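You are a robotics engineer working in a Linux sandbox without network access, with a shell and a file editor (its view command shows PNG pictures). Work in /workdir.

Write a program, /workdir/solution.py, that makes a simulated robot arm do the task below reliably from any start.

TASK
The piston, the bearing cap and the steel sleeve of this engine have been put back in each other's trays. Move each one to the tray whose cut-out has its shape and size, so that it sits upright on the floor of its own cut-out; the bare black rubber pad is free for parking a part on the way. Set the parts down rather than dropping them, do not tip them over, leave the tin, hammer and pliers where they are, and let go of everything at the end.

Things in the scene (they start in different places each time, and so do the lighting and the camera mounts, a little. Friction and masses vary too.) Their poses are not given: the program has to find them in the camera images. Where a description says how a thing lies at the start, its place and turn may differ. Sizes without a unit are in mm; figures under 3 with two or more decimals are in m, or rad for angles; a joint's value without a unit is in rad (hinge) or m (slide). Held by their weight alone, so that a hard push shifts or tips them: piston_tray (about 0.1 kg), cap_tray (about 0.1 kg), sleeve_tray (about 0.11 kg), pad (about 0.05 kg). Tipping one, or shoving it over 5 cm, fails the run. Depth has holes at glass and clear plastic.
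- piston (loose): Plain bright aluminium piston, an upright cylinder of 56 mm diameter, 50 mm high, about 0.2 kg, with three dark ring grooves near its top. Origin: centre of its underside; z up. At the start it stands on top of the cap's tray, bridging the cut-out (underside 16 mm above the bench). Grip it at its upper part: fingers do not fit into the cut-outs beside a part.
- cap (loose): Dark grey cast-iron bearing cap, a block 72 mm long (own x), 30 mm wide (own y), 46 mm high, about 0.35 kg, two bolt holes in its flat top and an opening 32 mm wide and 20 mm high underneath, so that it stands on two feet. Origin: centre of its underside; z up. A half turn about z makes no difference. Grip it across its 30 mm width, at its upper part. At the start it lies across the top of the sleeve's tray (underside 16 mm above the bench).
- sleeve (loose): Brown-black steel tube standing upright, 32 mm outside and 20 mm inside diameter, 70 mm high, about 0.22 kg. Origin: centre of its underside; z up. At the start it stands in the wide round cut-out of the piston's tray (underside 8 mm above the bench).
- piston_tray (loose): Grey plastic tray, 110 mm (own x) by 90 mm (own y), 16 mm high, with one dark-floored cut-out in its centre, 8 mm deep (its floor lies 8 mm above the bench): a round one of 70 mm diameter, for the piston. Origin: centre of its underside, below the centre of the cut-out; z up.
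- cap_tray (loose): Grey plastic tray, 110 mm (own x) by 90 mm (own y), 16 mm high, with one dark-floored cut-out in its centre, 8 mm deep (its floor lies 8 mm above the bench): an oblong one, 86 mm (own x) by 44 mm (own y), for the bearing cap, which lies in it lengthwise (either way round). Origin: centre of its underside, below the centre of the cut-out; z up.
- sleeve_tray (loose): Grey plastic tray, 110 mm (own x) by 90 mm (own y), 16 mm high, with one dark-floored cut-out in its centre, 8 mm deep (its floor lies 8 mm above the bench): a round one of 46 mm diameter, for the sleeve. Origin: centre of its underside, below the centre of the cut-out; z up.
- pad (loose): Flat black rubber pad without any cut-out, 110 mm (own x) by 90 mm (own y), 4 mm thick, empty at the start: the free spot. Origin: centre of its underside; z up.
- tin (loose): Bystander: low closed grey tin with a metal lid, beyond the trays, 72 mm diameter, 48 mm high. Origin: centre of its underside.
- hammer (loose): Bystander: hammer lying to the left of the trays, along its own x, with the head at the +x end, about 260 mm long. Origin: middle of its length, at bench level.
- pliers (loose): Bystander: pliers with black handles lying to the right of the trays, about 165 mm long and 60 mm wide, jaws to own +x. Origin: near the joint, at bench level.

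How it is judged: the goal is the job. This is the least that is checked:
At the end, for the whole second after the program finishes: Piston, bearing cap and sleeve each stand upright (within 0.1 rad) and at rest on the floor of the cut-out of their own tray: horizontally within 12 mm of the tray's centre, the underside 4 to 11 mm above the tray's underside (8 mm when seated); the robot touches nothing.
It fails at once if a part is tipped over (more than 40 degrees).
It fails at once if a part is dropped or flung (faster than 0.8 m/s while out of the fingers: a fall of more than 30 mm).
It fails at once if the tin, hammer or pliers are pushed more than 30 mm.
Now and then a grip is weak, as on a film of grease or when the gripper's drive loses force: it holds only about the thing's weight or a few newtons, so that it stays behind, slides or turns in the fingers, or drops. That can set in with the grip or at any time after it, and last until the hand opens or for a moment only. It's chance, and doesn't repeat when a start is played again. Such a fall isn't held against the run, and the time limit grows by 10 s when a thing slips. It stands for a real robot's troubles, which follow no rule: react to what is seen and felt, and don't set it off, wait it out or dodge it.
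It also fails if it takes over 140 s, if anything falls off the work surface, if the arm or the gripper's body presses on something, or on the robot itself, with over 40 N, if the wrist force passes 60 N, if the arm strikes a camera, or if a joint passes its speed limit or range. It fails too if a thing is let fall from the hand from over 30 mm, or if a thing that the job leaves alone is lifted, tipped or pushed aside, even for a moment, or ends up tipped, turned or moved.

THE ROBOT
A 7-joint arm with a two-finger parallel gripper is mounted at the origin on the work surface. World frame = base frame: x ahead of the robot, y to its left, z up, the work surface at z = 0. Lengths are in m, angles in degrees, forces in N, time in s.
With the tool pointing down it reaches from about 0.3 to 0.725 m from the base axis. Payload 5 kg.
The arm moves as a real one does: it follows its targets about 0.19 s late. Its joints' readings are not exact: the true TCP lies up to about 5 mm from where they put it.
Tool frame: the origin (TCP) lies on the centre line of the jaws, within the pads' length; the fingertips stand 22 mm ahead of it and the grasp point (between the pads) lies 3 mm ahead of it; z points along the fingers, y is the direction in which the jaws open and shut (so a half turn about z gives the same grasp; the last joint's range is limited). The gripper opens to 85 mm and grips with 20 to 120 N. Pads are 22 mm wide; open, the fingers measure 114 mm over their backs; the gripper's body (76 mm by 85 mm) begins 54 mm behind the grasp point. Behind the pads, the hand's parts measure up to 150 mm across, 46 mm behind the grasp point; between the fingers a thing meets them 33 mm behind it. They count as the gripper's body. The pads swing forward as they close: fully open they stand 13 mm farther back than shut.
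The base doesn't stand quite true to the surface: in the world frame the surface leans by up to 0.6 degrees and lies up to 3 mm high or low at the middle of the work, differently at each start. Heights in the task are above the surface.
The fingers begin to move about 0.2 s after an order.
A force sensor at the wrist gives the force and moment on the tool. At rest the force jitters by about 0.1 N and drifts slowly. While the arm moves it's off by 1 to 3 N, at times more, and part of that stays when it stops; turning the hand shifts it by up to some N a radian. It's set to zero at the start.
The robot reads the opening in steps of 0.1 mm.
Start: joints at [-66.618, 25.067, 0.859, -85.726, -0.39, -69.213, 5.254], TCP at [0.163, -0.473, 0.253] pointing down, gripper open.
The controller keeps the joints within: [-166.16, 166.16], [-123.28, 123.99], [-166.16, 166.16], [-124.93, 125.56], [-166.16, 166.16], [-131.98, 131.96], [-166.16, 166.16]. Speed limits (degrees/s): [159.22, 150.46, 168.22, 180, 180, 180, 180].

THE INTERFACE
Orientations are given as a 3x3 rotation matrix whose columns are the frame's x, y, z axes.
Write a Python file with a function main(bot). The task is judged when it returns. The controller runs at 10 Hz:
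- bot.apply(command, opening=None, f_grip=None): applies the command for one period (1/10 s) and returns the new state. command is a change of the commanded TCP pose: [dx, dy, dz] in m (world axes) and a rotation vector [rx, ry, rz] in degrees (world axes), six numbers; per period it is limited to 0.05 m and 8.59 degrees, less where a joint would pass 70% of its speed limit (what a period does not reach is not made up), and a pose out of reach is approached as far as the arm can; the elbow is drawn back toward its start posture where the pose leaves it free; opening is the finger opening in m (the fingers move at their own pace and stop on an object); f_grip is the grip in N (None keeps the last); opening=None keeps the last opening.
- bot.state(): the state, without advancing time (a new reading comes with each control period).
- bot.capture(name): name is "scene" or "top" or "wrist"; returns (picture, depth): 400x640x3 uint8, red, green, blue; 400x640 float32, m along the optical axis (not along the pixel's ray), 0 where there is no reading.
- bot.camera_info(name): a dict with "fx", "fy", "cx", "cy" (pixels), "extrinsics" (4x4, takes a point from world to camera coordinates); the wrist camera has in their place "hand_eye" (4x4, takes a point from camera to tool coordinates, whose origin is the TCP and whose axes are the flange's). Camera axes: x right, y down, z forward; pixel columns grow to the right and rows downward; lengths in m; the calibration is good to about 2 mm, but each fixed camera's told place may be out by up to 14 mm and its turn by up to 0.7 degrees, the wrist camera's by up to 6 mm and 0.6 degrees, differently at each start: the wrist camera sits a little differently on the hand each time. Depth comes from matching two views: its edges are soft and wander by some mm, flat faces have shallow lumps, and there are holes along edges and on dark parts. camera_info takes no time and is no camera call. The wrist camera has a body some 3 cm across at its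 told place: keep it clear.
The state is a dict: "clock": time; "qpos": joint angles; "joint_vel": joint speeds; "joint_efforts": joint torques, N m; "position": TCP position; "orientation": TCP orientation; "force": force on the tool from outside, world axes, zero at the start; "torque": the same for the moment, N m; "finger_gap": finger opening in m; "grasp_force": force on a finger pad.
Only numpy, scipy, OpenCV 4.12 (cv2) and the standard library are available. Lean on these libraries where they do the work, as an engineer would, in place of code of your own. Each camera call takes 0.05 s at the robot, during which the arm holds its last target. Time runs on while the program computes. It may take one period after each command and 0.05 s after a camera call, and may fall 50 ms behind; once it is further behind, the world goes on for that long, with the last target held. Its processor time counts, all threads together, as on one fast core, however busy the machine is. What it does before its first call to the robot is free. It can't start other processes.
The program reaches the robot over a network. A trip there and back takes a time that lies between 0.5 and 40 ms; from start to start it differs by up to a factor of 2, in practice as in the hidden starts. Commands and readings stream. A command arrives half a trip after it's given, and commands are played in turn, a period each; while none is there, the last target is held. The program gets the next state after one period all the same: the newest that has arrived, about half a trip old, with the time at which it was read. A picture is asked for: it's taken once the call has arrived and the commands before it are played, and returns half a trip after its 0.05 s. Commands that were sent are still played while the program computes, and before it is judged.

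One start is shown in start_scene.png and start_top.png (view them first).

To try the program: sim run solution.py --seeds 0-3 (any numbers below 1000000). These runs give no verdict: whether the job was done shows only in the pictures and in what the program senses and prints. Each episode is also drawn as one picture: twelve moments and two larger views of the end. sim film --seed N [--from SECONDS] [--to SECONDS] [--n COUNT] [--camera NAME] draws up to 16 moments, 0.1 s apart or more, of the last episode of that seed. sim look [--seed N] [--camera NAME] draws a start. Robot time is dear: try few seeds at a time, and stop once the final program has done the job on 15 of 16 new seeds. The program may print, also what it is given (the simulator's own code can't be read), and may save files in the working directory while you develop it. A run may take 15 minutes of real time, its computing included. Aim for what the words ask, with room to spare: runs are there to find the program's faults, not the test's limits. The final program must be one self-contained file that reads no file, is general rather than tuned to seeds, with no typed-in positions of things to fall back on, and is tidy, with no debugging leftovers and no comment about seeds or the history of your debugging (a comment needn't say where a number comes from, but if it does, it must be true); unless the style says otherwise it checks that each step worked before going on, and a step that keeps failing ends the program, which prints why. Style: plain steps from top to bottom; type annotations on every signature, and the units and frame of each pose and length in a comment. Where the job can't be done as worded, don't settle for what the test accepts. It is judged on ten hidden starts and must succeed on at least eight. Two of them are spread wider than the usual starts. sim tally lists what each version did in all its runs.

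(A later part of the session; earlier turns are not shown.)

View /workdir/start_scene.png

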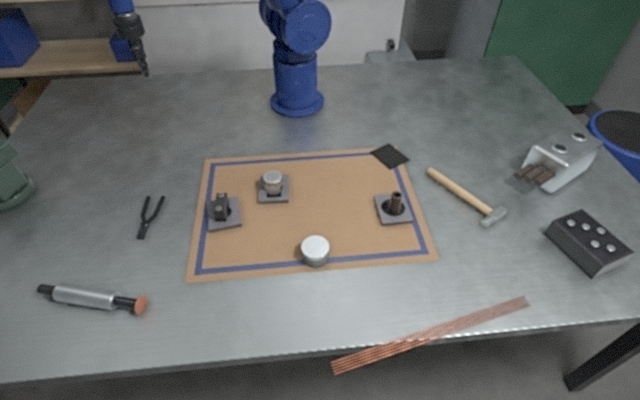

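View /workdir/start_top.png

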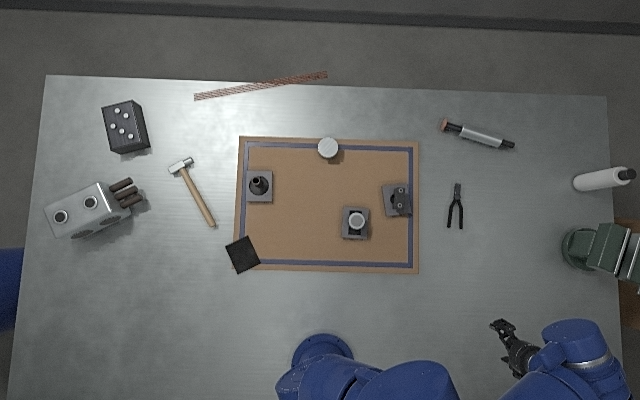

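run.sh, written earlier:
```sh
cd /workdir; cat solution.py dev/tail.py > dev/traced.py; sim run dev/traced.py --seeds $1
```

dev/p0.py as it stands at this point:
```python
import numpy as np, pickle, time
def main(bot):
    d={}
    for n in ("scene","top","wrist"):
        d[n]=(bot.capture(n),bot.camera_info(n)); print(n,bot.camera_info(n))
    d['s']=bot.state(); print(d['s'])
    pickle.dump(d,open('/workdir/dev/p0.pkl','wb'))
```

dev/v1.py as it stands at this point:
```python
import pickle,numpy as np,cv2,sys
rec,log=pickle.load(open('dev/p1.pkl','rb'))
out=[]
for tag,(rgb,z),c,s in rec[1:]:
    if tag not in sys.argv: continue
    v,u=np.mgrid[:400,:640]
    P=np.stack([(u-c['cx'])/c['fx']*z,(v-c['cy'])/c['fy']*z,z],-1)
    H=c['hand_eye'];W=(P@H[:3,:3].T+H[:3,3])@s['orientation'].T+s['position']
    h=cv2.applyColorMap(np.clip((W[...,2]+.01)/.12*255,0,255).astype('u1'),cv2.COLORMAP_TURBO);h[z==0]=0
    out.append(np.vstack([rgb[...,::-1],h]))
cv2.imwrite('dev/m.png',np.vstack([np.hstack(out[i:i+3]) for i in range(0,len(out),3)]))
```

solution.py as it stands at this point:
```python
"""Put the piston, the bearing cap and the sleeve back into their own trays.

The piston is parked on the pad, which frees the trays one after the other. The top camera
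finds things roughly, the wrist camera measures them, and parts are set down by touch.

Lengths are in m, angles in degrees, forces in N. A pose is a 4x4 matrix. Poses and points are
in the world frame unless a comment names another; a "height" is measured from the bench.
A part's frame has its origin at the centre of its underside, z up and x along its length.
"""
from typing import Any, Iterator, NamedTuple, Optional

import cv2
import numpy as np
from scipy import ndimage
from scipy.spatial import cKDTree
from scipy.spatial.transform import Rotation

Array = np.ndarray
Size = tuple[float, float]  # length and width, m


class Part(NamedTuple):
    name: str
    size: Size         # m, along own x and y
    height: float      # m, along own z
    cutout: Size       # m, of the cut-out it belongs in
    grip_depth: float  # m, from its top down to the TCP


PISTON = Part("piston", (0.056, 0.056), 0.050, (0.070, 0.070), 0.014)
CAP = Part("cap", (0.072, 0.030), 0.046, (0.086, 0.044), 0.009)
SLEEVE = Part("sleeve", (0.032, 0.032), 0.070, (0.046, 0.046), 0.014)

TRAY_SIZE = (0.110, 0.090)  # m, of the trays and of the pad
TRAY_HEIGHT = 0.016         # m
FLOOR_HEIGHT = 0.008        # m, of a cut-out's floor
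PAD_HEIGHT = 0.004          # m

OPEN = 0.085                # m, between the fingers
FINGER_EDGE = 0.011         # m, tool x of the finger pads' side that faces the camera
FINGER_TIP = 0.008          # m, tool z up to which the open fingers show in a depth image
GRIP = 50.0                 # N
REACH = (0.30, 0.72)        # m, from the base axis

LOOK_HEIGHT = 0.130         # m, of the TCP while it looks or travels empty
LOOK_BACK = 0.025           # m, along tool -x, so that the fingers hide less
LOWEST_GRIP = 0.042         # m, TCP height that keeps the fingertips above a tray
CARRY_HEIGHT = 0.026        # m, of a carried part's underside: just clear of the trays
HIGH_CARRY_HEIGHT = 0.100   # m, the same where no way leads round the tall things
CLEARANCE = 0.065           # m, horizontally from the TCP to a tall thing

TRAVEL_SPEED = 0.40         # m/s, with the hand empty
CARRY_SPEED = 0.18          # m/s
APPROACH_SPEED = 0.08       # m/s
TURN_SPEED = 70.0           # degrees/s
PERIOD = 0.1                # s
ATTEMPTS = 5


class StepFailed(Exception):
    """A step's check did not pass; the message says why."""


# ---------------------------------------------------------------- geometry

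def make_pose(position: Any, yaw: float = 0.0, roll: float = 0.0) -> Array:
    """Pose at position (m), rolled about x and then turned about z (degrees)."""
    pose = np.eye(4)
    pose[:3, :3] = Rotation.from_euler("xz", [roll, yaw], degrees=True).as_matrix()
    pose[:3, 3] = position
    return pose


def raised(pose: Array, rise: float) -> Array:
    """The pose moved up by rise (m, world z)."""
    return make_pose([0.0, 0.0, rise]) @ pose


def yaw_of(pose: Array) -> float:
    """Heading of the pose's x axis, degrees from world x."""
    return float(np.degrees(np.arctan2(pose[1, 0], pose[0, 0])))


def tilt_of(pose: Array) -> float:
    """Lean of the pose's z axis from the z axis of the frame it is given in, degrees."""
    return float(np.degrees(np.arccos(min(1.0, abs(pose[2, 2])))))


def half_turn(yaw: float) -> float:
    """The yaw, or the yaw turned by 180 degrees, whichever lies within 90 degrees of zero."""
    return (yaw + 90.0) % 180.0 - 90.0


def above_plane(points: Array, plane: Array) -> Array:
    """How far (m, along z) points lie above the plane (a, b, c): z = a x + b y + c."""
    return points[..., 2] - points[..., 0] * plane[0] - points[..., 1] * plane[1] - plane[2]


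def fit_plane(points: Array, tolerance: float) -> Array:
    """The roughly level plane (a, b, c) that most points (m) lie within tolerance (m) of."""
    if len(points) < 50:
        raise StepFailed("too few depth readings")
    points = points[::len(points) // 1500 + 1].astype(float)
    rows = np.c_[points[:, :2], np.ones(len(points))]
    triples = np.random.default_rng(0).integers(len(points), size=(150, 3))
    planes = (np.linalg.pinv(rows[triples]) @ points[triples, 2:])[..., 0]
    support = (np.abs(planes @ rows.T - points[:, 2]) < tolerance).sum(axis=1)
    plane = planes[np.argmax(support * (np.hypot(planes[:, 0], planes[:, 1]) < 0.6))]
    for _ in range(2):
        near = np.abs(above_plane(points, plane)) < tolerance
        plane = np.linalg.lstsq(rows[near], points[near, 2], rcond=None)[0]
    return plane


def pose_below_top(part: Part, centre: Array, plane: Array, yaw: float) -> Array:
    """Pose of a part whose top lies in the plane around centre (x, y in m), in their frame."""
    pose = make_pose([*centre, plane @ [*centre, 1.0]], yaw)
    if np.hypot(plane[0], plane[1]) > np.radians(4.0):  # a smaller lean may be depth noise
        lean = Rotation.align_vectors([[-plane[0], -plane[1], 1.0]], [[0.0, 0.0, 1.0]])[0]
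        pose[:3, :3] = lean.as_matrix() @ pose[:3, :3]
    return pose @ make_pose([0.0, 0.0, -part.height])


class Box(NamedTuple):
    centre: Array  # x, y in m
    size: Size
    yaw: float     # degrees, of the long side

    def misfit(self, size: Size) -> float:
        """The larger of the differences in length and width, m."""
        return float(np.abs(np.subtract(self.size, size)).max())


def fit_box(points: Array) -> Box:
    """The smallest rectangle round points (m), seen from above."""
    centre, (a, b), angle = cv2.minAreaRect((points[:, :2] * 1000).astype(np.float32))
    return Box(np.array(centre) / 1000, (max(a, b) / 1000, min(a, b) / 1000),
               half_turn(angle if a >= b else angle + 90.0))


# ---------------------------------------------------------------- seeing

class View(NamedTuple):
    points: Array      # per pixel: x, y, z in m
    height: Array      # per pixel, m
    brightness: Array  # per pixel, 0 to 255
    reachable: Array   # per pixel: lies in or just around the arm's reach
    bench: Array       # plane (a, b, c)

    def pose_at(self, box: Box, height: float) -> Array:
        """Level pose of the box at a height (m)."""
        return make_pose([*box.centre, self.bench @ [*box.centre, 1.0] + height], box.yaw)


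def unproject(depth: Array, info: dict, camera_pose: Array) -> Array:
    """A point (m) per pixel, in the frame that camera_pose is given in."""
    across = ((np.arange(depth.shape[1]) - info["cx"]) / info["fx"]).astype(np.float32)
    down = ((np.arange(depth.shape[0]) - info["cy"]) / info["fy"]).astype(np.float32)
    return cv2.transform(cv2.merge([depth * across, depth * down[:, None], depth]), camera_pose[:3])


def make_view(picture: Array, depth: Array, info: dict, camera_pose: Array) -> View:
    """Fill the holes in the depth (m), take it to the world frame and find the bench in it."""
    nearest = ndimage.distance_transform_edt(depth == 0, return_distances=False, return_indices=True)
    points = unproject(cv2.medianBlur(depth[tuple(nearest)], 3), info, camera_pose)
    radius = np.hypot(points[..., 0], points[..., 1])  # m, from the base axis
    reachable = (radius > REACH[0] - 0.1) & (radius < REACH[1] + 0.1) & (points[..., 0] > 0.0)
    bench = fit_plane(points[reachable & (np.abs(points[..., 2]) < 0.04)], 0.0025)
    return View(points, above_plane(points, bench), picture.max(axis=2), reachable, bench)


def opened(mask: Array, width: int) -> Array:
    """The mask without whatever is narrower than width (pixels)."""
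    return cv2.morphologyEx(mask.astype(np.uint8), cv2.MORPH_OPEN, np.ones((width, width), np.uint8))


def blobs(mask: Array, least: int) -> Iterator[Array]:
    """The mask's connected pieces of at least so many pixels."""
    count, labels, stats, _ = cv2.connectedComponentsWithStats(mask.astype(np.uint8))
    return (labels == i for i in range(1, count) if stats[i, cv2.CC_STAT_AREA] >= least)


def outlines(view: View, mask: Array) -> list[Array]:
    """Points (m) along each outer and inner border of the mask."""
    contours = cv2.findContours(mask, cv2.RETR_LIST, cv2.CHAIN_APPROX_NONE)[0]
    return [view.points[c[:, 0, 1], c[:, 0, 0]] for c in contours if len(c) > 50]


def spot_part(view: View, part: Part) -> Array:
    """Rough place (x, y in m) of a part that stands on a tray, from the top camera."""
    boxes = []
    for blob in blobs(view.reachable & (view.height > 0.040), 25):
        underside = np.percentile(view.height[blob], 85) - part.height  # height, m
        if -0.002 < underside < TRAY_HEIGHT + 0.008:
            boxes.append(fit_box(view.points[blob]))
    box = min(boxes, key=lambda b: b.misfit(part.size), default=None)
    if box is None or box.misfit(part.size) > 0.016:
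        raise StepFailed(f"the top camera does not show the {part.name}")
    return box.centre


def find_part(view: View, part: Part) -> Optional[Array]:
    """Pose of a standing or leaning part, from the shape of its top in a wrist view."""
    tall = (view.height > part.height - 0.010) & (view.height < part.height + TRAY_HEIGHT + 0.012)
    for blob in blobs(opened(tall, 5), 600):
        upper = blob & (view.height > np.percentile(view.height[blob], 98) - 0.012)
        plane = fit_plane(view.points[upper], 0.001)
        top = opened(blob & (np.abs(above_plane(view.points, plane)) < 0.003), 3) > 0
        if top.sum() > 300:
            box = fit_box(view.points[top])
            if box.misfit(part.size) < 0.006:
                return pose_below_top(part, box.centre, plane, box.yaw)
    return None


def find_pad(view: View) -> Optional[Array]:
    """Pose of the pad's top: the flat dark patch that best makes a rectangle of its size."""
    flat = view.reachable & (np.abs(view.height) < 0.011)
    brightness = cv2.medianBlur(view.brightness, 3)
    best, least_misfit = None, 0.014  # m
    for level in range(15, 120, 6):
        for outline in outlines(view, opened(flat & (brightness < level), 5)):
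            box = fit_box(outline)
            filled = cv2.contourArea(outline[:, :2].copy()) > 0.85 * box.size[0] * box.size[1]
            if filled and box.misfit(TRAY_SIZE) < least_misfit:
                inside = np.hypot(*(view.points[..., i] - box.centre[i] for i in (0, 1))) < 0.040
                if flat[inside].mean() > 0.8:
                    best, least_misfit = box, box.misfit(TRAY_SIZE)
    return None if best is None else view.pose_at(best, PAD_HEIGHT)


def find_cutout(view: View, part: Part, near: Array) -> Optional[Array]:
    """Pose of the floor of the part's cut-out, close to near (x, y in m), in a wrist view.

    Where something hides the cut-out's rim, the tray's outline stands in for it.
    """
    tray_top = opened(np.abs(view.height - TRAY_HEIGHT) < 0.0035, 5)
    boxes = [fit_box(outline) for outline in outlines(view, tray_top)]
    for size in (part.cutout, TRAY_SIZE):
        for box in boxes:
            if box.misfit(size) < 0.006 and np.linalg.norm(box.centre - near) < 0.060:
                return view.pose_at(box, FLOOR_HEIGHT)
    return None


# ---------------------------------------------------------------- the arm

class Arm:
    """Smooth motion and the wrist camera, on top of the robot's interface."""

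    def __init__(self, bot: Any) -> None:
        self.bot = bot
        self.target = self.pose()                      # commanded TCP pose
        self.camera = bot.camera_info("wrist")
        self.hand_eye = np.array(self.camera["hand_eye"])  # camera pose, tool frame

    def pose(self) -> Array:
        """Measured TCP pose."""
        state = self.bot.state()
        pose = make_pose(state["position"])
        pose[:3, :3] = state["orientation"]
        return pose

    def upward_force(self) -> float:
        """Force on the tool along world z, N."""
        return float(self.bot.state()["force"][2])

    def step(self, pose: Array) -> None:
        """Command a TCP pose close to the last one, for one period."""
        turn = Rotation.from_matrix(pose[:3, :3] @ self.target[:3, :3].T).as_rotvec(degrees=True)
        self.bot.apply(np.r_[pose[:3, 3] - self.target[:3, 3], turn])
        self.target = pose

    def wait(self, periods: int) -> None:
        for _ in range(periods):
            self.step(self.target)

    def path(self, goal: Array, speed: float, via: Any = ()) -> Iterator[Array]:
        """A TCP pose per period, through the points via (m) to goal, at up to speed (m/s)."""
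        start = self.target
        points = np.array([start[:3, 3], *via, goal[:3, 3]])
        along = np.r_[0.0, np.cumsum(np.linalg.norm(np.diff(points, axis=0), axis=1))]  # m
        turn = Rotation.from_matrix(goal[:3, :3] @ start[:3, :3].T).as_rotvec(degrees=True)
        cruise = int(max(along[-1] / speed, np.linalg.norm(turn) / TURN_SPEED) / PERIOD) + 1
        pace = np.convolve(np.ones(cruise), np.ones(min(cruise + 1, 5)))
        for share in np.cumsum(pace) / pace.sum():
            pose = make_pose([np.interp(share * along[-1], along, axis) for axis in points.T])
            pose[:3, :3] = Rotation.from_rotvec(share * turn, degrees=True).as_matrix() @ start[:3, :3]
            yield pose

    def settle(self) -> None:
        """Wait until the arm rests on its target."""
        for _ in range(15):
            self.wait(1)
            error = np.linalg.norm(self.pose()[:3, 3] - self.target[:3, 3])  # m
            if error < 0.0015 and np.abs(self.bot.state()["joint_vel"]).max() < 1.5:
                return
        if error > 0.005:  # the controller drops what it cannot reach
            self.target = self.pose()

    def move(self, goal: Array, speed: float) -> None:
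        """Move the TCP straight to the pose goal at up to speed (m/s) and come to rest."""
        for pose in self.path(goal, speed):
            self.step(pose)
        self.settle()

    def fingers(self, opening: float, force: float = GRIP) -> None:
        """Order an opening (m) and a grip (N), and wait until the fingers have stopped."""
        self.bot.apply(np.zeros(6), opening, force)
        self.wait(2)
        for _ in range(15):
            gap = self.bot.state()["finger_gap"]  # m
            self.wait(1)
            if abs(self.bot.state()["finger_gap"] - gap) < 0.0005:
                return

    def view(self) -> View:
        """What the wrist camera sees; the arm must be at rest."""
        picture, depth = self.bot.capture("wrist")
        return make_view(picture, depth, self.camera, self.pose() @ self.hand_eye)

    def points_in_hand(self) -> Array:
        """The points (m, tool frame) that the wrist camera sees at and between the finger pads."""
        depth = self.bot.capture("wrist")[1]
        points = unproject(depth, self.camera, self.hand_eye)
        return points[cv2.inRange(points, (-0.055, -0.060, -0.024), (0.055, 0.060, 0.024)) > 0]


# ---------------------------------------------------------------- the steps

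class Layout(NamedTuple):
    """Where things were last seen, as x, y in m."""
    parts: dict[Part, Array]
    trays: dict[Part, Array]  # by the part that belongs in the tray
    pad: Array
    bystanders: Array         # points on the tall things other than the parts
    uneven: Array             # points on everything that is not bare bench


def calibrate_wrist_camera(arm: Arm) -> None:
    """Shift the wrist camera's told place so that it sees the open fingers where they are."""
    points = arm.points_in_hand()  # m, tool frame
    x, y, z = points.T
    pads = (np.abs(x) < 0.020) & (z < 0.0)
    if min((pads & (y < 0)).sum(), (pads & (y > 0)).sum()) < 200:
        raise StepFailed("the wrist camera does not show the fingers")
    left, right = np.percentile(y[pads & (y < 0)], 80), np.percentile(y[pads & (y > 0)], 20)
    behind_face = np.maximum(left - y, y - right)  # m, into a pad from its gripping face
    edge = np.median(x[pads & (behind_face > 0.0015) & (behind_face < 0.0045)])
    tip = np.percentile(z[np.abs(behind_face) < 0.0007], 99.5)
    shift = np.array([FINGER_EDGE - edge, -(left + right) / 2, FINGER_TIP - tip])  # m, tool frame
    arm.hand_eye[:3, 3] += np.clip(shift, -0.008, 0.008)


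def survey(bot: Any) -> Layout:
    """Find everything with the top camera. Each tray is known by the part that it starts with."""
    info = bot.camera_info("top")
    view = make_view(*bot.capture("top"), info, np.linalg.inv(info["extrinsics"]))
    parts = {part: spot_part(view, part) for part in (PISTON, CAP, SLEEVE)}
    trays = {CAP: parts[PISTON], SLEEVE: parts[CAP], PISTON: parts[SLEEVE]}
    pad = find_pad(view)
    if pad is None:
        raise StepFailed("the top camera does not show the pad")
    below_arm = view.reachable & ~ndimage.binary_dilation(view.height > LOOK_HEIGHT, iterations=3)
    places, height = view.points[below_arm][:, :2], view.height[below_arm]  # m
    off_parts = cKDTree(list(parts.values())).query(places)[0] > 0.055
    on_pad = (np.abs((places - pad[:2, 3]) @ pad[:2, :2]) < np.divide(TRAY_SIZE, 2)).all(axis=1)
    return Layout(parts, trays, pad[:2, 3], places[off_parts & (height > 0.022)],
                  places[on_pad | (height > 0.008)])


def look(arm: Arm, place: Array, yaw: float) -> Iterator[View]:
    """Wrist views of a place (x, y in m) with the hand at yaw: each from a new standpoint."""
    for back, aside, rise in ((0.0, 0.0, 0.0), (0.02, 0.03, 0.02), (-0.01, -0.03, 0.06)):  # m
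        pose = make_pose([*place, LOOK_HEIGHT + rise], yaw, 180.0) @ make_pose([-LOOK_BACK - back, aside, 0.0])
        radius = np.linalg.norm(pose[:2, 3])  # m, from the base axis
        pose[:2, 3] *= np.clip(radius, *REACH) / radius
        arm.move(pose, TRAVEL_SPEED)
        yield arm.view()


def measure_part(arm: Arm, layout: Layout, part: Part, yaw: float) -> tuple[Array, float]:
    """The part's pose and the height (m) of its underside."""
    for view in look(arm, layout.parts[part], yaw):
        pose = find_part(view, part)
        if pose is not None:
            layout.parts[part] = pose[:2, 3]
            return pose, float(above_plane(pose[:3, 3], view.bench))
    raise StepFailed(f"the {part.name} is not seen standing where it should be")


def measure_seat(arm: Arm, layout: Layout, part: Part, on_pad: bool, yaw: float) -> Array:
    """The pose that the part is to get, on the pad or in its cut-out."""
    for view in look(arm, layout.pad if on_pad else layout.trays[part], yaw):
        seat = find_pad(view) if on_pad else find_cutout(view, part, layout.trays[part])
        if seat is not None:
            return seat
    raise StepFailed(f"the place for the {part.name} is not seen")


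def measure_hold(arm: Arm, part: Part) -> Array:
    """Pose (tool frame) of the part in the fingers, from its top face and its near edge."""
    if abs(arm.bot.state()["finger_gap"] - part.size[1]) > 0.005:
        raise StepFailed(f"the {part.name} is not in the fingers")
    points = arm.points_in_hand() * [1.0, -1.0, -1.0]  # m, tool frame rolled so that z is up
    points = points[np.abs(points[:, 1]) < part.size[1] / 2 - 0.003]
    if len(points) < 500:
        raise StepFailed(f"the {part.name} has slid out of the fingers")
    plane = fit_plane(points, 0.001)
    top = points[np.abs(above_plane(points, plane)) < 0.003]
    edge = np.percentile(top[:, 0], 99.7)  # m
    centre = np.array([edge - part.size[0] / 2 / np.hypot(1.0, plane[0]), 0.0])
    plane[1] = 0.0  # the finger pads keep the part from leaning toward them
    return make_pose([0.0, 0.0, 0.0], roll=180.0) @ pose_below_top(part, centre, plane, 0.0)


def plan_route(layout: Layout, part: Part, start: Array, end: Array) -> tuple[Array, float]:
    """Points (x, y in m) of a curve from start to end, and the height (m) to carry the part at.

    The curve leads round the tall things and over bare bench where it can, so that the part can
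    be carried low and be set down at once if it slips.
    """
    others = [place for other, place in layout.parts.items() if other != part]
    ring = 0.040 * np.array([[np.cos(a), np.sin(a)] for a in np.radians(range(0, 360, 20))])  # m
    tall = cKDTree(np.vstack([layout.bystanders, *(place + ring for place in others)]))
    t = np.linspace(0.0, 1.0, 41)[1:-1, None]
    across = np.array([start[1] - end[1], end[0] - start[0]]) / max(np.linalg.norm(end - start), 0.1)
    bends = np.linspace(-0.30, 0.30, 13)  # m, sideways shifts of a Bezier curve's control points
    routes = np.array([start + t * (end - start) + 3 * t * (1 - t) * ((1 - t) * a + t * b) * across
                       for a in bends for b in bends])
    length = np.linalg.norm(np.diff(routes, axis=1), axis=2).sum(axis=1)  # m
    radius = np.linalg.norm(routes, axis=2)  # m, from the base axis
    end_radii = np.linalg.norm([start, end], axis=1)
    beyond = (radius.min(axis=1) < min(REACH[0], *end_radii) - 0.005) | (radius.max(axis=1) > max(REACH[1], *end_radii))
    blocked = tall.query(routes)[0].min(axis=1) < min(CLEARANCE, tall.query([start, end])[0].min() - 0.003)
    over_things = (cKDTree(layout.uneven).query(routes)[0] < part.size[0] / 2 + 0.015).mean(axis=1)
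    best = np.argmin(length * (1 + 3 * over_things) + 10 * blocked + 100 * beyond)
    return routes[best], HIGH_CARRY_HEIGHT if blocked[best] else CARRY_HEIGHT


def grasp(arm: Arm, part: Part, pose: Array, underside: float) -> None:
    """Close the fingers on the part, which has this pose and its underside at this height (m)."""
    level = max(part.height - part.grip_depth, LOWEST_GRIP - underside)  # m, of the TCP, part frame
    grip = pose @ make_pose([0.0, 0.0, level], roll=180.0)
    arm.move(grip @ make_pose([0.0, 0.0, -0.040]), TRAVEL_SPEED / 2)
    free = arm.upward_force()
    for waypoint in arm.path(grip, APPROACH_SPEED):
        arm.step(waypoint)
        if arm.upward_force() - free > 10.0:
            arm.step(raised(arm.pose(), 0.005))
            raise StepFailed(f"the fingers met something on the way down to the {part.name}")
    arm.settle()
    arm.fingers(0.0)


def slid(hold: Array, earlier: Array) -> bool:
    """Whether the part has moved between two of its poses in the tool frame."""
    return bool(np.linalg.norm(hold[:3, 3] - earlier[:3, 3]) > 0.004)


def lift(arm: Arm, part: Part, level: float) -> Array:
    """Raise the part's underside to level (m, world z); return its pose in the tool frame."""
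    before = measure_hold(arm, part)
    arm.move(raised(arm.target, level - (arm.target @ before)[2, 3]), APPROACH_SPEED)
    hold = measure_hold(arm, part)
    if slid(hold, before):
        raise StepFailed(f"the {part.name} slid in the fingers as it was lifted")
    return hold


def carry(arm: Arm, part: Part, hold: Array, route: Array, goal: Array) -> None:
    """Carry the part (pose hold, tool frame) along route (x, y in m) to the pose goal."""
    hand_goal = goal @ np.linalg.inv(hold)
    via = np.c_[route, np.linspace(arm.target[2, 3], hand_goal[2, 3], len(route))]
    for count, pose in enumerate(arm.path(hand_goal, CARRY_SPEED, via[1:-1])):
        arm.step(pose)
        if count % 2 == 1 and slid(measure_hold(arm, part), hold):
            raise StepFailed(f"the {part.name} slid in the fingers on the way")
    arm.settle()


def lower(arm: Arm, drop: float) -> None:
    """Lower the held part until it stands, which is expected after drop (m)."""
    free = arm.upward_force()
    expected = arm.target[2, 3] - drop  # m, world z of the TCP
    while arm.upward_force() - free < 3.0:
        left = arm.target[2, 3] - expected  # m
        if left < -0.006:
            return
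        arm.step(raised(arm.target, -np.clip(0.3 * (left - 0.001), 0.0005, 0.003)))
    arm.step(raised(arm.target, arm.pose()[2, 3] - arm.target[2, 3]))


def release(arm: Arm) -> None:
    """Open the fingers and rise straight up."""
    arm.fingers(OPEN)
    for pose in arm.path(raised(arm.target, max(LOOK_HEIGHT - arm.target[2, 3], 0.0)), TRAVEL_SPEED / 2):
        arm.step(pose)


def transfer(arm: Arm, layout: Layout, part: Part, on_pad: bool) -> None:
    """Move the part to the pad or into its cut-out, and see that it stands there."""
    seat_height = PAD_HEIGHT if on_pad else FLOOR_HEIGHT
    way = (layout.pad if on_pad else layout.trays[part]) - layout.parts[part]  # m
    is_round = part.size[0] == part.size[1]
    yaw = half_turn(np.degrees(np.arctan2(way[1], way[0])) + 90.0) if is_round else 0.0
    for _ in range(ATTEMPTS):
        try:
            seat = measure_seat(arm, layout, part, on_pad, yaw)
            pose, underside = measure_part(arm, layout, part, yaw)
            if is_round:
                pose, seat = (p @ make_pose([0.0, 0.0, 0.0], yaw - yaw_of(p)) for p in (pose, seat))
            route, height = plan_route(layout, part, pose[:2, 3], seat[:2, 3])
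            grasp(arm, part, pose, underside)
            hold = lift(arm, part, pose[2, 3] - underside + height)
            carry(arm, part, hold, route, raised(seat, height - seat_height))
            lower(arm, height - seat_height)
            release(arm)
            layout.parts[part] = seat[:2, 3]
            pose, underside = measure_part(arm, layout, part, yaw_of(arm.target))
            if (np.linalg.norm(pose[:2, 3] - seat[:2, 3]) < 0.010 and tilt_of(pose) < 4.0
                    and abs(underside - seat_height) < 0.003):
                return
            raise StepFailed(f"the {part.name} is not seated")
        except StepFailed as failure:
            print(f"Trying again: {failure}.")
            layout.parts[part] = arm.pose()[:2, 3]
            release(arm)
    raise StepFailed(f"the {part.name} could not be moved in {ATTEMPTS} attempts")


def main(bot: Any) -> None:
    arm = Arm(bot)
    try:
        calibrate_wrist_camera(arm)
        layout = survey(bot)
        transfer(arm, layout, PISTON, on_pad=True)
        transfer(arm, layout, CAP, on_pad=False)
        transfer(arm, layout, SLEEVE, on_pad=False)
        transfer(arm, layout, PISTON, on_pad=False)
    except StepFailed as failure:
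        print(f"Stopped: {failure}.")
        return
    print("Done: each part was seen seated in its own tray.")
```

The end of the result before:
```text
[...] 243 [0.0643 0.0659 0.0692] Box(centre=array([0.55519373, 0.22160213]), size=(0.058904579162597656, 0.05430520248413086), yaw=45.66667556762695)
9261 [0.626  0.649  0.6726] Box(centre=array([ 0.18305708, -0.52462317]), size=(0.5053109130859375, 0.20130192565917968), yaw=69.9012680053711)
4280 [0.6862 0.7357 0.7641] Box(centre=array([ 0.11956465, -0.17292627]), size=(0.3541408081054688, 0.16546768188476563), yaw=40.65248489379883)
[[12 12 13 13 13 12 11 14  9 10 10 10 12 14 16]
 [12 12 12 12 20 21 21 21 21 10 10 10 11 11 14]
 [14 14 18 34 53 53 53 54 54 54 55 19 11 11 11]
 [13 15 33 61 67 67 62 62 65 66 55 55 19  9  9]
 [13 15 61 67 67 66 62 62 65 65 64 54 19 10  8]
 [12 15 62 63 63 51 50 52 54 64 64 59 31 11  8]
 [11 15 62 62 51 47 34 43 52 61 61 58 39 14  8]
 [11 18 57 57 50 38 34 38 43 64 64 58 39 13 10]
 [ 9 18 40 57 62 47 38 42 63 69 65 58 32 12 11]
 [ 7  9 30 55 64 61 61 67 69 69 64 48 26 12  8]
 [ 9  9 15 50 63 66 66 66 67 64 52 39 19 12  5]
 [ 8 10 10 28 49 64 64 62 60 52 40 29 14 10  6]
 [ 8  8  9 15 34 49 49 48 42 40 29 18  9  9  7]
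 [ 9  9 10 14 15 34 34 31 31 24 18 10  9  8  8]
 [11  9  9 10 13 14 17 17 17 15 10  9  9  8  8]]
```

```bash
cd /workdir; python3 - <<'E'
s=open('solution.py').read()
s=s.replace('''    for blob in blobs(view.reachable & (view.height > 0.040), 25):
        underside = np.percentile(view.height[blob], 85) - part.height  # height, m
        if -0.002 < underside < TRAY_HEIGHT + 0.008:
            boxes.append(fit_box(view.points[blob]))
''','''    for blob in blobs(view.height > 0.040, 25):
        if view.reachable[blob].all() and view.height[blob].max() < part.height + TRAY_HEIGHT + 0.012:
            box = fit_box(view.points[blob])
            if (np.abs(view.height[view.around(box, 0.055)] - TRAY_HEIGHT) < 0.005).mean() > 0.25:
                boxes.append(box)
''')
s=s.replace('''            if filled and box.misfit(TRAY_SIZE) < least_misfit:
                inside = np.hypot(*(view.points[..., i] - box.centre[i] for i in (0, 1))) < 0.040
                if flat[inside].mean() > 0.8:
                    best, least_misfit = box, box.misfit(TRAY_SIZE)
''','''            if filled and box.misfit(TRAY_SIZE) < least_misfit and flat[view.around(box, 0.040)].mean() > 0.8:
                best, least_misfit = box, box.misfit(TRAY_SIZE)
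''')
s=s.replace('''    def pose_at(''','''    def around(self, box: Box, radius: float) -> Array:
        """Mask of the pixels within radius (m, seen from above) of the box's centre."""
        return np.hypot(self.points[..., 0] - box.centre[0], self.points[..., 1] - box.centre[1]) < radius

    def pose_at(''')
open('solution.py','w').write(s)
E
python3 - <<'E'
import pickle,solution as S,numpy as np,time
d=pickle.load(open('dev/p0.pkl','rb'))
class B:
    def state(s):return d['s']
    def capture(s,n):return d[n][0]
    def camera_info(s,n):return d[n][1]
a=S.Arm(B());S.calibrate_wrist_camera(a)
t=time.time();L=S.survey(B());print(time.time()-t,L.parts.values(),L.pad,L.bystanders.shape,L.uneven.shape)
t=time.time();print(S.plan_route(L,S.CAP,L.parts[S.CAP],L.trays[S.CAP])[1],time.time()-t)
rec,log=pickle.load(open('dev/p1.pkl','rb'))
for tag,im,c,s in rec[2:]:
    d['s']=s;d['wrist']=(im,c);t=time.time();v=a.view()
    print(tag,v.bench.round(4),[(p.name,(r[:3,3]*1e3).round(1),S.tilt_of(r)) for p in(S.PISTON,S.CAP,S.SLEEVE) if (r:=S.find_part(v,p)) is not None],S.find_cutout(v,S.CAP,L.trays[S.CAP]) is not None,round(time.time()-t,2))
E
```

```text
0.08395504951477051 dict_values([array([0.55519373, 0.22160213]), array([ 0.58901611, -0.22463036]), array([0.71832568, 0.09557437])]) [ 0.46852911 -0.02096813] (447, 2) (4248, 2)
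0.1 0.009088277816772461
cap16 [-0.0073  0.0139  0.0051] [('sleeve', array([707.2,  92.4,   8.2]), 0.0)] False 0.03
cap11 [-0.0076  0.0132  0.0057] [('sleeve', array([706.6,  90.9,   8.6]), 0.0)] False 0.03
cappre [-0.0067  0.0122  0.0051] [] False 0.03
capheld [-0.0054  0.0128  0.004 ] [] False 0.02
piston16 [-0.0062  0.0116  0.004 ] [] True 0.02
piston11 [-0.0044  0.0131  0.0037] [] False 0.02
piston-70 [ 0.0031  0.0096 -0.001 ] [] True 0.02
piston90 [-0.0131 -0.0012  0.0135] [] False 0.02
piston11b [-0.0056  0.012   0.0043] [] False 0.02
pistonpre [-0.0045  0.0117  0.0034] [] False 0.03
pistonheld [-0.006   0.0126  0.004 ] [] False 0.02
sleeve16 [-0.0077  0.0123  0.0053] [('piston', array([541. , 214.1,  19.3]), 0.0)] True 0.03
sleeve11 [-0.0071  0.0124  0.0053] [('piston', array([542.1, 213. ,  19.6]), 8.537736462515939e-07)] True 0.03
sleevepre [-0.0062  0.0135  0.0042] [] True 0.03
sleeveheld [-0.0073  0.0126  0.0052] [] False 0.02
```

```bash
cd /workdir; sh dev/run.sh 0-1
```

```text
seed 0: ran (25.52 s, 0.58 s of it while the program computed)
  peaks (forces smoothed over 0.04 s; joint_speed as a share of its limit): {'wrist_N': 1.56, 'joint_speed': 0.29}
  printed:
    cal [ 3.6 -3.1  2.4]
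    0.2 survey {'piston': array([555., 222.]), 'cap': array([ 589., -225.]), 'sleeve': array([718.,  96.])}[469. -21.] Fmax 0.0
    Trying again: the place for the piston is not seen.
    Trying again: the place for the piston is not seen.
    Trying again: the place for the piston is not seen.
    Trying again: the place for the piston is not seen.
    Trying again: the place for the piston is not seen.
    Stopped: the piston could not be moved in 5 attempts.
    /workdir/dev/rec_27473.pkl
seed 1: ran (68.91 s, 0.15 s of it while the program computed)
  peaks (forces smoothed over 0.04 s; joint_speed as a share of its limit): {'wrist_N': 36.31, 'joint_speed': 0.42}
  printed:
    cal [2.7 2.9 1.9]
    0.2 survey {'piston': array([ 527., -154.]), 'cap': array([547., 175.]), 'sleeve': array([486., 332.])}[661. -49.] Fmax 0.0
    4.7 measure_seat [668.4 -71.5   2.5] yaw 25.8 tilt 0.0 Fmax 2.8
    6.1 measure_part [ 531.5 -173.8   15.5] yaw -53.5 tilt 0.0 | 15.4 Fmax 0.6
    8.8 grasp [ 531.6 -174.3   52.6] yaw -52.0 tilt 0.1 Fmax 22.8
    9.7 lift [-0.6  0.  36.9] yaw 0.0 tilt 0.0 Fmax 17.5
    14.7 lower [668.7 -72.6  39.5] yaw -52.0 tilt 0.1 Fmax 11.0
    18.0 measure_part [668.2 -72.1   2.4] yaw -51.4 tilt 0.0 | 3.6 Fmax 0.8
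    20.8 measure_seat [ 530.6 -174.8    7.8] yaw -4.1 tilt 0.0 Fmax 0.7
    22.6 measure_part [552.5 153.5  15. ] yaw 17.4 tilt 0.0 | 15.6 Fmax 1.1
    26.4 grasp [551.1 152.6  51.9] yaw 17.4 tilt 0.1 Fmax 40.9
    27.3 lift [ 1.7  0.  36.5] yaw 0.0 tilt 0.0 Fmax 5.0
    31.7 lower [ 529.6 -175.4   47.1] yaw -4.1 tilt 0.2 Fmax 11.3
    35.1 measure_part [ 531.3 -174.8    7.6] yaw -3.9 tilt 0.0 | 7.6 Fmax 0.8
    36.8 measure_seat [551.5 154.7   7.6] yaw 66.1 tilt 0.0 Fmax 1.8
    38.3 measure_part [493.3 306.7   7.2] yaw 2.7 tilt 0.0 | 7.6 Fmax 1.5
    41.0 grasp [492.7 305.9  63.2] yaw 21.2 tilt 0.0 Fmax 15.3
    41.9 lift [ 1.2  0.  55.7] yaw 0.0 tilt 0.0 Fmax 10.9
    46.7 lower [550.5 154.5  62.9] yaw 21.2 tilt 0.1 Fmax 15.5
    50.1 measure_part [551.3 155.    6.5] yaw 20.1 tilt 0.0 | 7.3 Fmax 1.1
    52.0 measure_seat [496.2 312.3   7.4] yaw -65.8 tilt 0.0 Fmax 2.5
    53.9 measure_part [668.  -71.5   2.6] yaw 4.4 tilt 0.0 | 3.5 Fmax 1.5
    56.9 grasp [668.2 -71.9  41.9] yaw 24.2 tilt 0.1 Fmax 37.2
    58.0 lift [-0.1  0.  39.5] yaw 0.0 tilt 0.0 Fmax 35.6
    65.1 lower [496.5 312.   47.4] yaw 24.2 tilt 0.1 Fmax 12.6
    67.5 measure_part [496.2 312.4   7.6] yaw 25.6 tilt 0.0 | 7.9 Fmax 1.3
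    Done: each part was seen seated in its own tray.
    /workdir/dev/rec_5163.pkl
seed 0 drawn, picture: /workdir/pics/film_4_0.png
seed 1 drawn, picture: /workdir/pics/film_4_1.png
2 run
```

```bash
cd /workdir; cat > dev/lib.py <<'E'
import pickle,sys,numpy as np,cv2
sys.path.insert(0,'/workdir')
import solution as S
def load(n): return pickle.load(open(f'/workdir/dev/rec_{n}.pkl','rb'))
def view(d,c):
    ph,n,im,s=c;i=d['info'][n]
    if n=='top': return S.make_view(*im,i,np.linalg.inv(i['extrinsics']))
    T=np.eye(4);T[:3,:3]=s['orientation'];T[:3,3]=s['position'];return S.make_view(*im,i,T@d['he'])
def show(d,cs,top=.1):
    o=[]
    for c in cs:
        h=cv2.applyColorMap(np.clip((view(d,c).height+.005)/top*255,0,255).astype('u1'),cv2.COLORMAP_TURBO)
        im=np.vstack([c[2][0][...,::-1],h]);cv2.putText(im,f"{c[3]['clock']:.1f} {c[0]}",(5,20),0,.6,(0,255,255),2);o.append(im)
    while len(o)%3:o.append(o[0]*0)
    cv2.imwrite('/workdir/dev/m.png',np.vstack([np.hstack(o[i:i+3]) for i in range(0,len(o),3)]))
def trace(d,a,b):
    H=d['holds']
    for ph,s,c in d['log']:
        if a<=s['clock']<=b: print(f"{s['clock']:.2f}",ph,(s['position']*1e3).round(1),s['force'].round(1),f"gap {s['finger_gap']*1e3:.1f} g {s['grasp_force']:.1f}",*[(h[:3,3]*1e3).round(1) for t,h in H if 0<=t-s['clock']<.1])
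E
cd dev; python3 - <<'E'
from lib import *
d=load(27473);show(d,d['caps'][2:5],.02)
for c in d['caps'][2:3]:
    v=view(d,c);flat=v.reachable&(abs(v.height)<.011);br=cv2.medianBlur(v.brightness,3)
    for l in range(15,160,12): print(l,[np.round(S.fit_box(o).size,3) for o in S.outlines(v,S.opened(flat&(br<l),5))])
d=load(5163);trace(d,7.8,15.4);trace(d,25.5,27)
E
```

View /workdir/dev/m.png

View /workdir/pics/film_4_1.png

```text
15 []
27 []
39 []
51 [array([0.016, 0.01 ]), array([0.015, 0.01 ]), array([0.05 , 0.002])]
63 [array([0.017, 0.007]), array([0.108, 0.089]), array([0.104, 0.002]), array([0.021, 0.002])]
75 [array([0.018, 0.01 ]), array([0.109, 0.089]), array([0.104, 0.004]), array([0.062, 0.003])]
87 [array([0.045, 0.021]), array([0.043, 0.026]), array([0.109, 0.089]), array([0.105, 0.008]), array([0.089, 0.008])]
99 [array([0.051, 0.046]), array([0.111, 0.057]), array([0.043, 0.026]), array([0.11, 0.09]), array([0.11 , 0.013]), array([0.094, 0.01 ])]
111 [array([0.078, 0.074]), array([0.144, 0.108]), array([0.043, 0.026]), array([0.111, 0.09 ]), array([0.113, 0.018]), array([0.101, 0.016])]
123 [array([0.093, 0.077]), array([0.144, 0.13 ]), array([0.043, 0.026]), array([0.111, 0.09 ]), array([0.114, 0.025]), array([0.11 , 0.031])]
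135 [array([0.1 , 0.08]), array([0.018, 0.007]), array([0.075, 0.018]), array([0.144, 0.13 ]), array([0.153, 0.02 ]), array([0.043, 0.026]), array([0.111, 0.091]), array([0.114, 0.028]), array([0.141, 0.044])]
147 [array([0.115, 0.08 ]), array([0.184, 0.019]), array([0.145, 0.13 ]), array([0.154, 0.02 ]), array([0.043, 0.026]), array([0.114, 0.092]), array([0.115, 0.03 ]), array([0.175, 0.057])]
159 [array([0.06, 0.03]), array([0.133, 0.08 ]), array([0.191, 0.023]), array([0.145, 0.13 ]), array([0.154, 0.021]), array([0.043, 0.026]), array([0.116, 0.034]), array([0.304, 0.156])]
7.89 /grasp [ 531.8 -174.4   59.6] [ 0.9  1.3 -0.4] gap 85.4 g 0.0
7.99 /grasp [ 531.8 -174.4   55.9] [0.8 1.3 0.8] gap 85.4 g 0.0
8.09 /grasp [ 531.7 -174.5   53.6] [0.8 1.1 0.1] gap 85.4 g 0.0
8.19 /grasp [ 531.7 -174.3   52.5] [ 1.   1.5 -0.1] gap 85.4 g 0.0
8.29 /grasp [ 531.7 -174.3   52.4] [0.8 1.3 0.3] gap 85.4 g 0.0
8.39 /grasp [ 531.7 -174.2   52.4] [1.  1.  0.2] gap 85.4 g 0.0
8.49 /grasp [ 531.6 -174.2   52.4] [1.1 1.2 0. ] gap 74.3 g 0.0
8.59 /grasp [ 531.6 -174.2   52.4] [0.9 1.2 0. ] gap 60.3 g 0.0
8.69 /grasp [ 531.6 -174.3   52.6] [ 2.1  5.  22.8] gap 54.0 g 50.2
8.79 /grasp [ 531.6 -174.3   52.6] [ 3.   3.1 19.2] gap 54.0 g 50.0 [-0.5  0.  36.8]
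8.96 /lift [ 531.6 -174.3   52.7] [ 2.3  2.7 17.5] gap 54.0 g 49.8
9.06 /lift [ 531.6 -174.2   52.7] [ 3.5  1.6 16.3] gap 54.0 g 49.7
9.16 /lift [ 531.5 -174.2   52.6] [ 4.5  0.8 15.5] gap 54.0 g 49.7
9.26 /lift [ 531.2 -174.1   52.7] [ 4.8  0.4 11.2] gap 54.0 g 50.2
9.36 /lift [ 528.5 -173.2   53.6] [ 0.7  0.8 -2.4] gap 53.9 g 52.8
9.46 /lift [ 528.  -173.    56.4] [ 0.4  1.7 -2.8] gap 53.9 g 52.8
9.56 /lift [ 530.2 -173.4   60. ] [ 1.4  1.7 -1.7] gap 53.9 g 52.8
9.66 /lift [ 531.5 -173.5   62.1] [ 1.1  1.  -1.9] gap 53.9 g 52.8 [-0.6  0.  36.9]
9.82 /carry [ 531.1 -174.4   62.8] [ 0.9  1.1 -2. ] gap 53.9 g 52.8
9.93 /carry [ 532.3 -174.8   63.9] [ 0.2  1.3 -2.7] gap 53.9 g 52.8 [-0.4  0.  36.9]
10.09 /carry [ 540.9 -178.6   69.1] [ 2.3  1.3 -1.6] gap 53.9 g 52.8
10.19 /carry [ 543.5 -183.4   68.3] [ 0.3  2.  -0.8] gap 53.9 g 52.8 [-0.5  0.  36.9]
10.36 /carry [ 556.7 -192.2   65.3] [ 2.6  0.7 -1.5] gap 53.9 g 52.8
10.46 /carry [ 563.2 -197.7   64.7] [ 0.3  1.3 -1.8] gap 53.9 g 52.8 [-0.4  0.  36.9]
10.62 /carry [ 584.6 -210.7   65.5] [ 3.7  0.2 -3.3] gap 53.9 g 52.8
10.72 /carry [ 592.1 -216.2   64.5] [-0.6  1.5 -2.9] gap 53.9 g 52.8 [-0.6  0.  36.9]
10.89 /carry [ 614.8 -227.3   65.3] [ 2.   1.  -2.2] gap 53.9 g 52.8
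10.99 /carry [ 622.9 -231.4   64.4] [ 0.   0.5 -1.8] gap 53.9 g 52.8 [-0.4  0.  36.9]
11.15 /carry [ 646.6 -237.9   65.6] [ 2.8  0.6 -2.2] gap 53.9 g 52.8
11.25 /carry [ 656.  -238.7   64.2] [ 1.   1.5 -1.6] gap 53.9 g 52.9 [-0.4  0.  36.9]
11.42 /carry [ 676.  -234.1   63.6] [ 2.8  1.1 -3.1] gap 53.9 g 52.9
11.52 /carry [ 681.1 -224.4   61.5] [ 1.2 -1.  -2.9] gap 53.9 g 52.9 [-0.5  0.  36.9]
11.68 /carry [ 687.7 -199.5   60.6] [ 0.9  0.2 -2.5] gap 53.9 g 52.8
11.78 /carry [ 687.3 -184.4   58.4] [ 1.   0.8 -2.2] gap 53.9 g 52.8 [-0.5  0.  37. ]
11.94 /carry [ 686.7 -159.2   60.1] [ 1.3  1.3 -1.8] gap 53.9 g 52.8
12.04 /carry [ 687.1 -150.7   63.2] [ 2.3  0.6 -1.7] gap 53.9 g 52.8 [-0.4  0.  37. ]
12.21 /carry [ 681.9 -128.9   62.6] [ 0.7  1.8 -1. ] gap 53.9 g 52.8
12.31 /carry [ 680.8 -117.3   62.6] [ 2.1  0.7 -2.2] gap 53.9 g 52.8 [-0.5  0.  36.9]
12.47 /carry [674.7 -97.   62. ] [-0.3  1.5 -2.4] gap 53.9 g 52.8
12.57 /carry [673.8 -89.1  62.7] [ 1.6  1.2 -1.2] gap 53.9 g 52.8 [-0.4  0.  37. ]
12.74 /carry [670.3 -78.2  62. ] [ 0.1  0.7 -1.3] gap 53.9 g 52.8
12.84 /carry [669.6 -74.9  62.1] [ 1.3  1.4 -1.7] gap 53.9 g 52.8
12.94 /carry [669.2 -73.1  62. ] [ 1.4  1.4 -1.8] gap 53.9 g 52.8
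13.04 /lower [669.  -72.7  61.9] [ 0.9  1.  -1.8] gap 53.9 g 52.8
13.14 /lower [669.3 -72.7  61.6] [ 1.1  1.5 -1.6] gap 53.9 g 52.8
13.24 /lower [670.1 -72.5  61.1] [ 1.3  1.2 -2. ] gap 53.9 g 52.8
13.34 /lower [670.8 -72.3  60.5] [ 1.5  0.9 -1.7] gap 53.9 g 52.8
13.44 /lower [671.  -72.   57.5] [ 0.3  0.3 -1.9] gap 53.9 g 52.8
13.54 /lower [669.9 -71.6  52.2] [ 0.5  1.  -1.9] gap 53.9 g 52.8
13.64 /lower [668.8 -71.4  47.5] [ 1.2  1.  -2.7] gap 53.9 g 52.8
13.74 /lower [668.4 -71.7  45.1] [ 1.3  0.8 -1.9] gap 53.9 g 52.8
13.84 /lower [668.7 -72.   44.1] [ 1.2  1.1 -2.5] gap 53.9 g 52.8
13.94 /lower [668.8 -72.3  43.5] [ 0.9  1.3 -2.2] gap 53.9 g 52.8
14.04 /lower [668.9 -72.4  42.8] [ 1.1  0.9 -1.8] gap 53.9 g 52.8
14.14 /lower [668.8 -72.5  42.2] [ 1.   1.2 -1.9] gap 53.9 g 52.8
14.24 /lower [668.8 -72.5  41.6] [ 1.   1.2 -1.6] gap 53.9 g 52.8
14.34 /lower [668.7 -72.6  41. ] [ 0.8  1.1 -1.8] gap 53.9 g 52.8
14.44 /lower [668.7 -72.6  40.5] [ 0.8  1.3 -2.3] gap 53.9 g 52.8
14.54 /lower [668.7 -72.5  40. ] [ 0.9  1.3 -2.1] gap 53.9 g 52.8
14.64 /lower [668.7 -72.6  39.6] [0.5 1.9 3.7] gap 53.9 g 53.3
14.74 /lower [668.7 -72.6  39.5] [-0.6  3.6 11. ] gap 53.9 g 54.0
14.84 /release [668.7 -72.6  39.5] [-0.5  3.6 11. ] gap 53.9 g 54.0
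14.94 /release [668.7 -72.6  39.5] [-0.6  3.7 10.9] gap 53.9 g 54.0
15.04 /release [668.7 -72.6  39.4] [ 1.   1.  -0.1] gap 65.7 g 0.0
15.14 /release [668.7 -72.6  39.4] [1. 1. 0.] gap 79.3 g 0.0
15.24 /release [668.7 -72.6  39.4] [1.1 1.1 0.1] gap 84.9 g 0.0
15.34 /release [668.7 -72.9  39.5] [ 1.1  0.7 -0.2] gap 84.9 g 0.0
25.53 /grasp [552.6 153.2  56.9] [ 1.   5.5 -0.7] gap 84.9 g 0.0
25.63 /grasp [552.7 153.2  54.2] [1.  5.5 0. ] gap 84.9 g 0.0
25.73 /grasp [552.7 153.2  53. ] [ 1.3  5.7 -0. ] gap 84.9 g 0.0
25.83 /grasp [552.6 153.2  52.8] [1.2 5.9 0.3] gap 84.9 g 0.0
25.93 /grasp [552.4 153.1  52.8] [1.1 6.1 0.3] gap 84.9 g 0.0
26.03 /grasp [552.1 153.   52.6] [1.2 5.8 0.3] gap 73.9 g 0.0
26.13 /grasp [551.7 152.9  52.2] [ 0.9  5.7 -0.1] gap 59.9 g 0.0
26.23 /grasp [551.4 152.8  52. ] [ 1.3  5.8 -0. ] gap 44.7 g 0.0
26.33 /grasp [551.2 152.6  51.8] [-5.5 11.9 40.9] gap 29.4 g 48.4
26.43 /grasp [551.1 152.6  51.9] [ 4.1  7.2 10.6] gap 29.4 g 49.5 [ 1.6  0.  36.4]
26.60 /lift [550.8 152.4  51.9] [2.9 6.6 5. ] gap 29.4 g 48.8
26.70 /lift [550.8 152.5  52. ] [ 0.2  5.1 -1.2] gap 29.4 g 49.3
26.80 /lift [551.7 153.2  52.5] [ 0.4  5.5 -2.7] gap 29.3 g 49.5
26.90 /lift [551.7 153.2  53.5] [ 0.5  6.2 -2.1] gap 29.3 g 49.5
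27.00 /lift [551.  152.9  55.4] [ 0.8  6.  -2.7] gap 29.3 g 49.5
```

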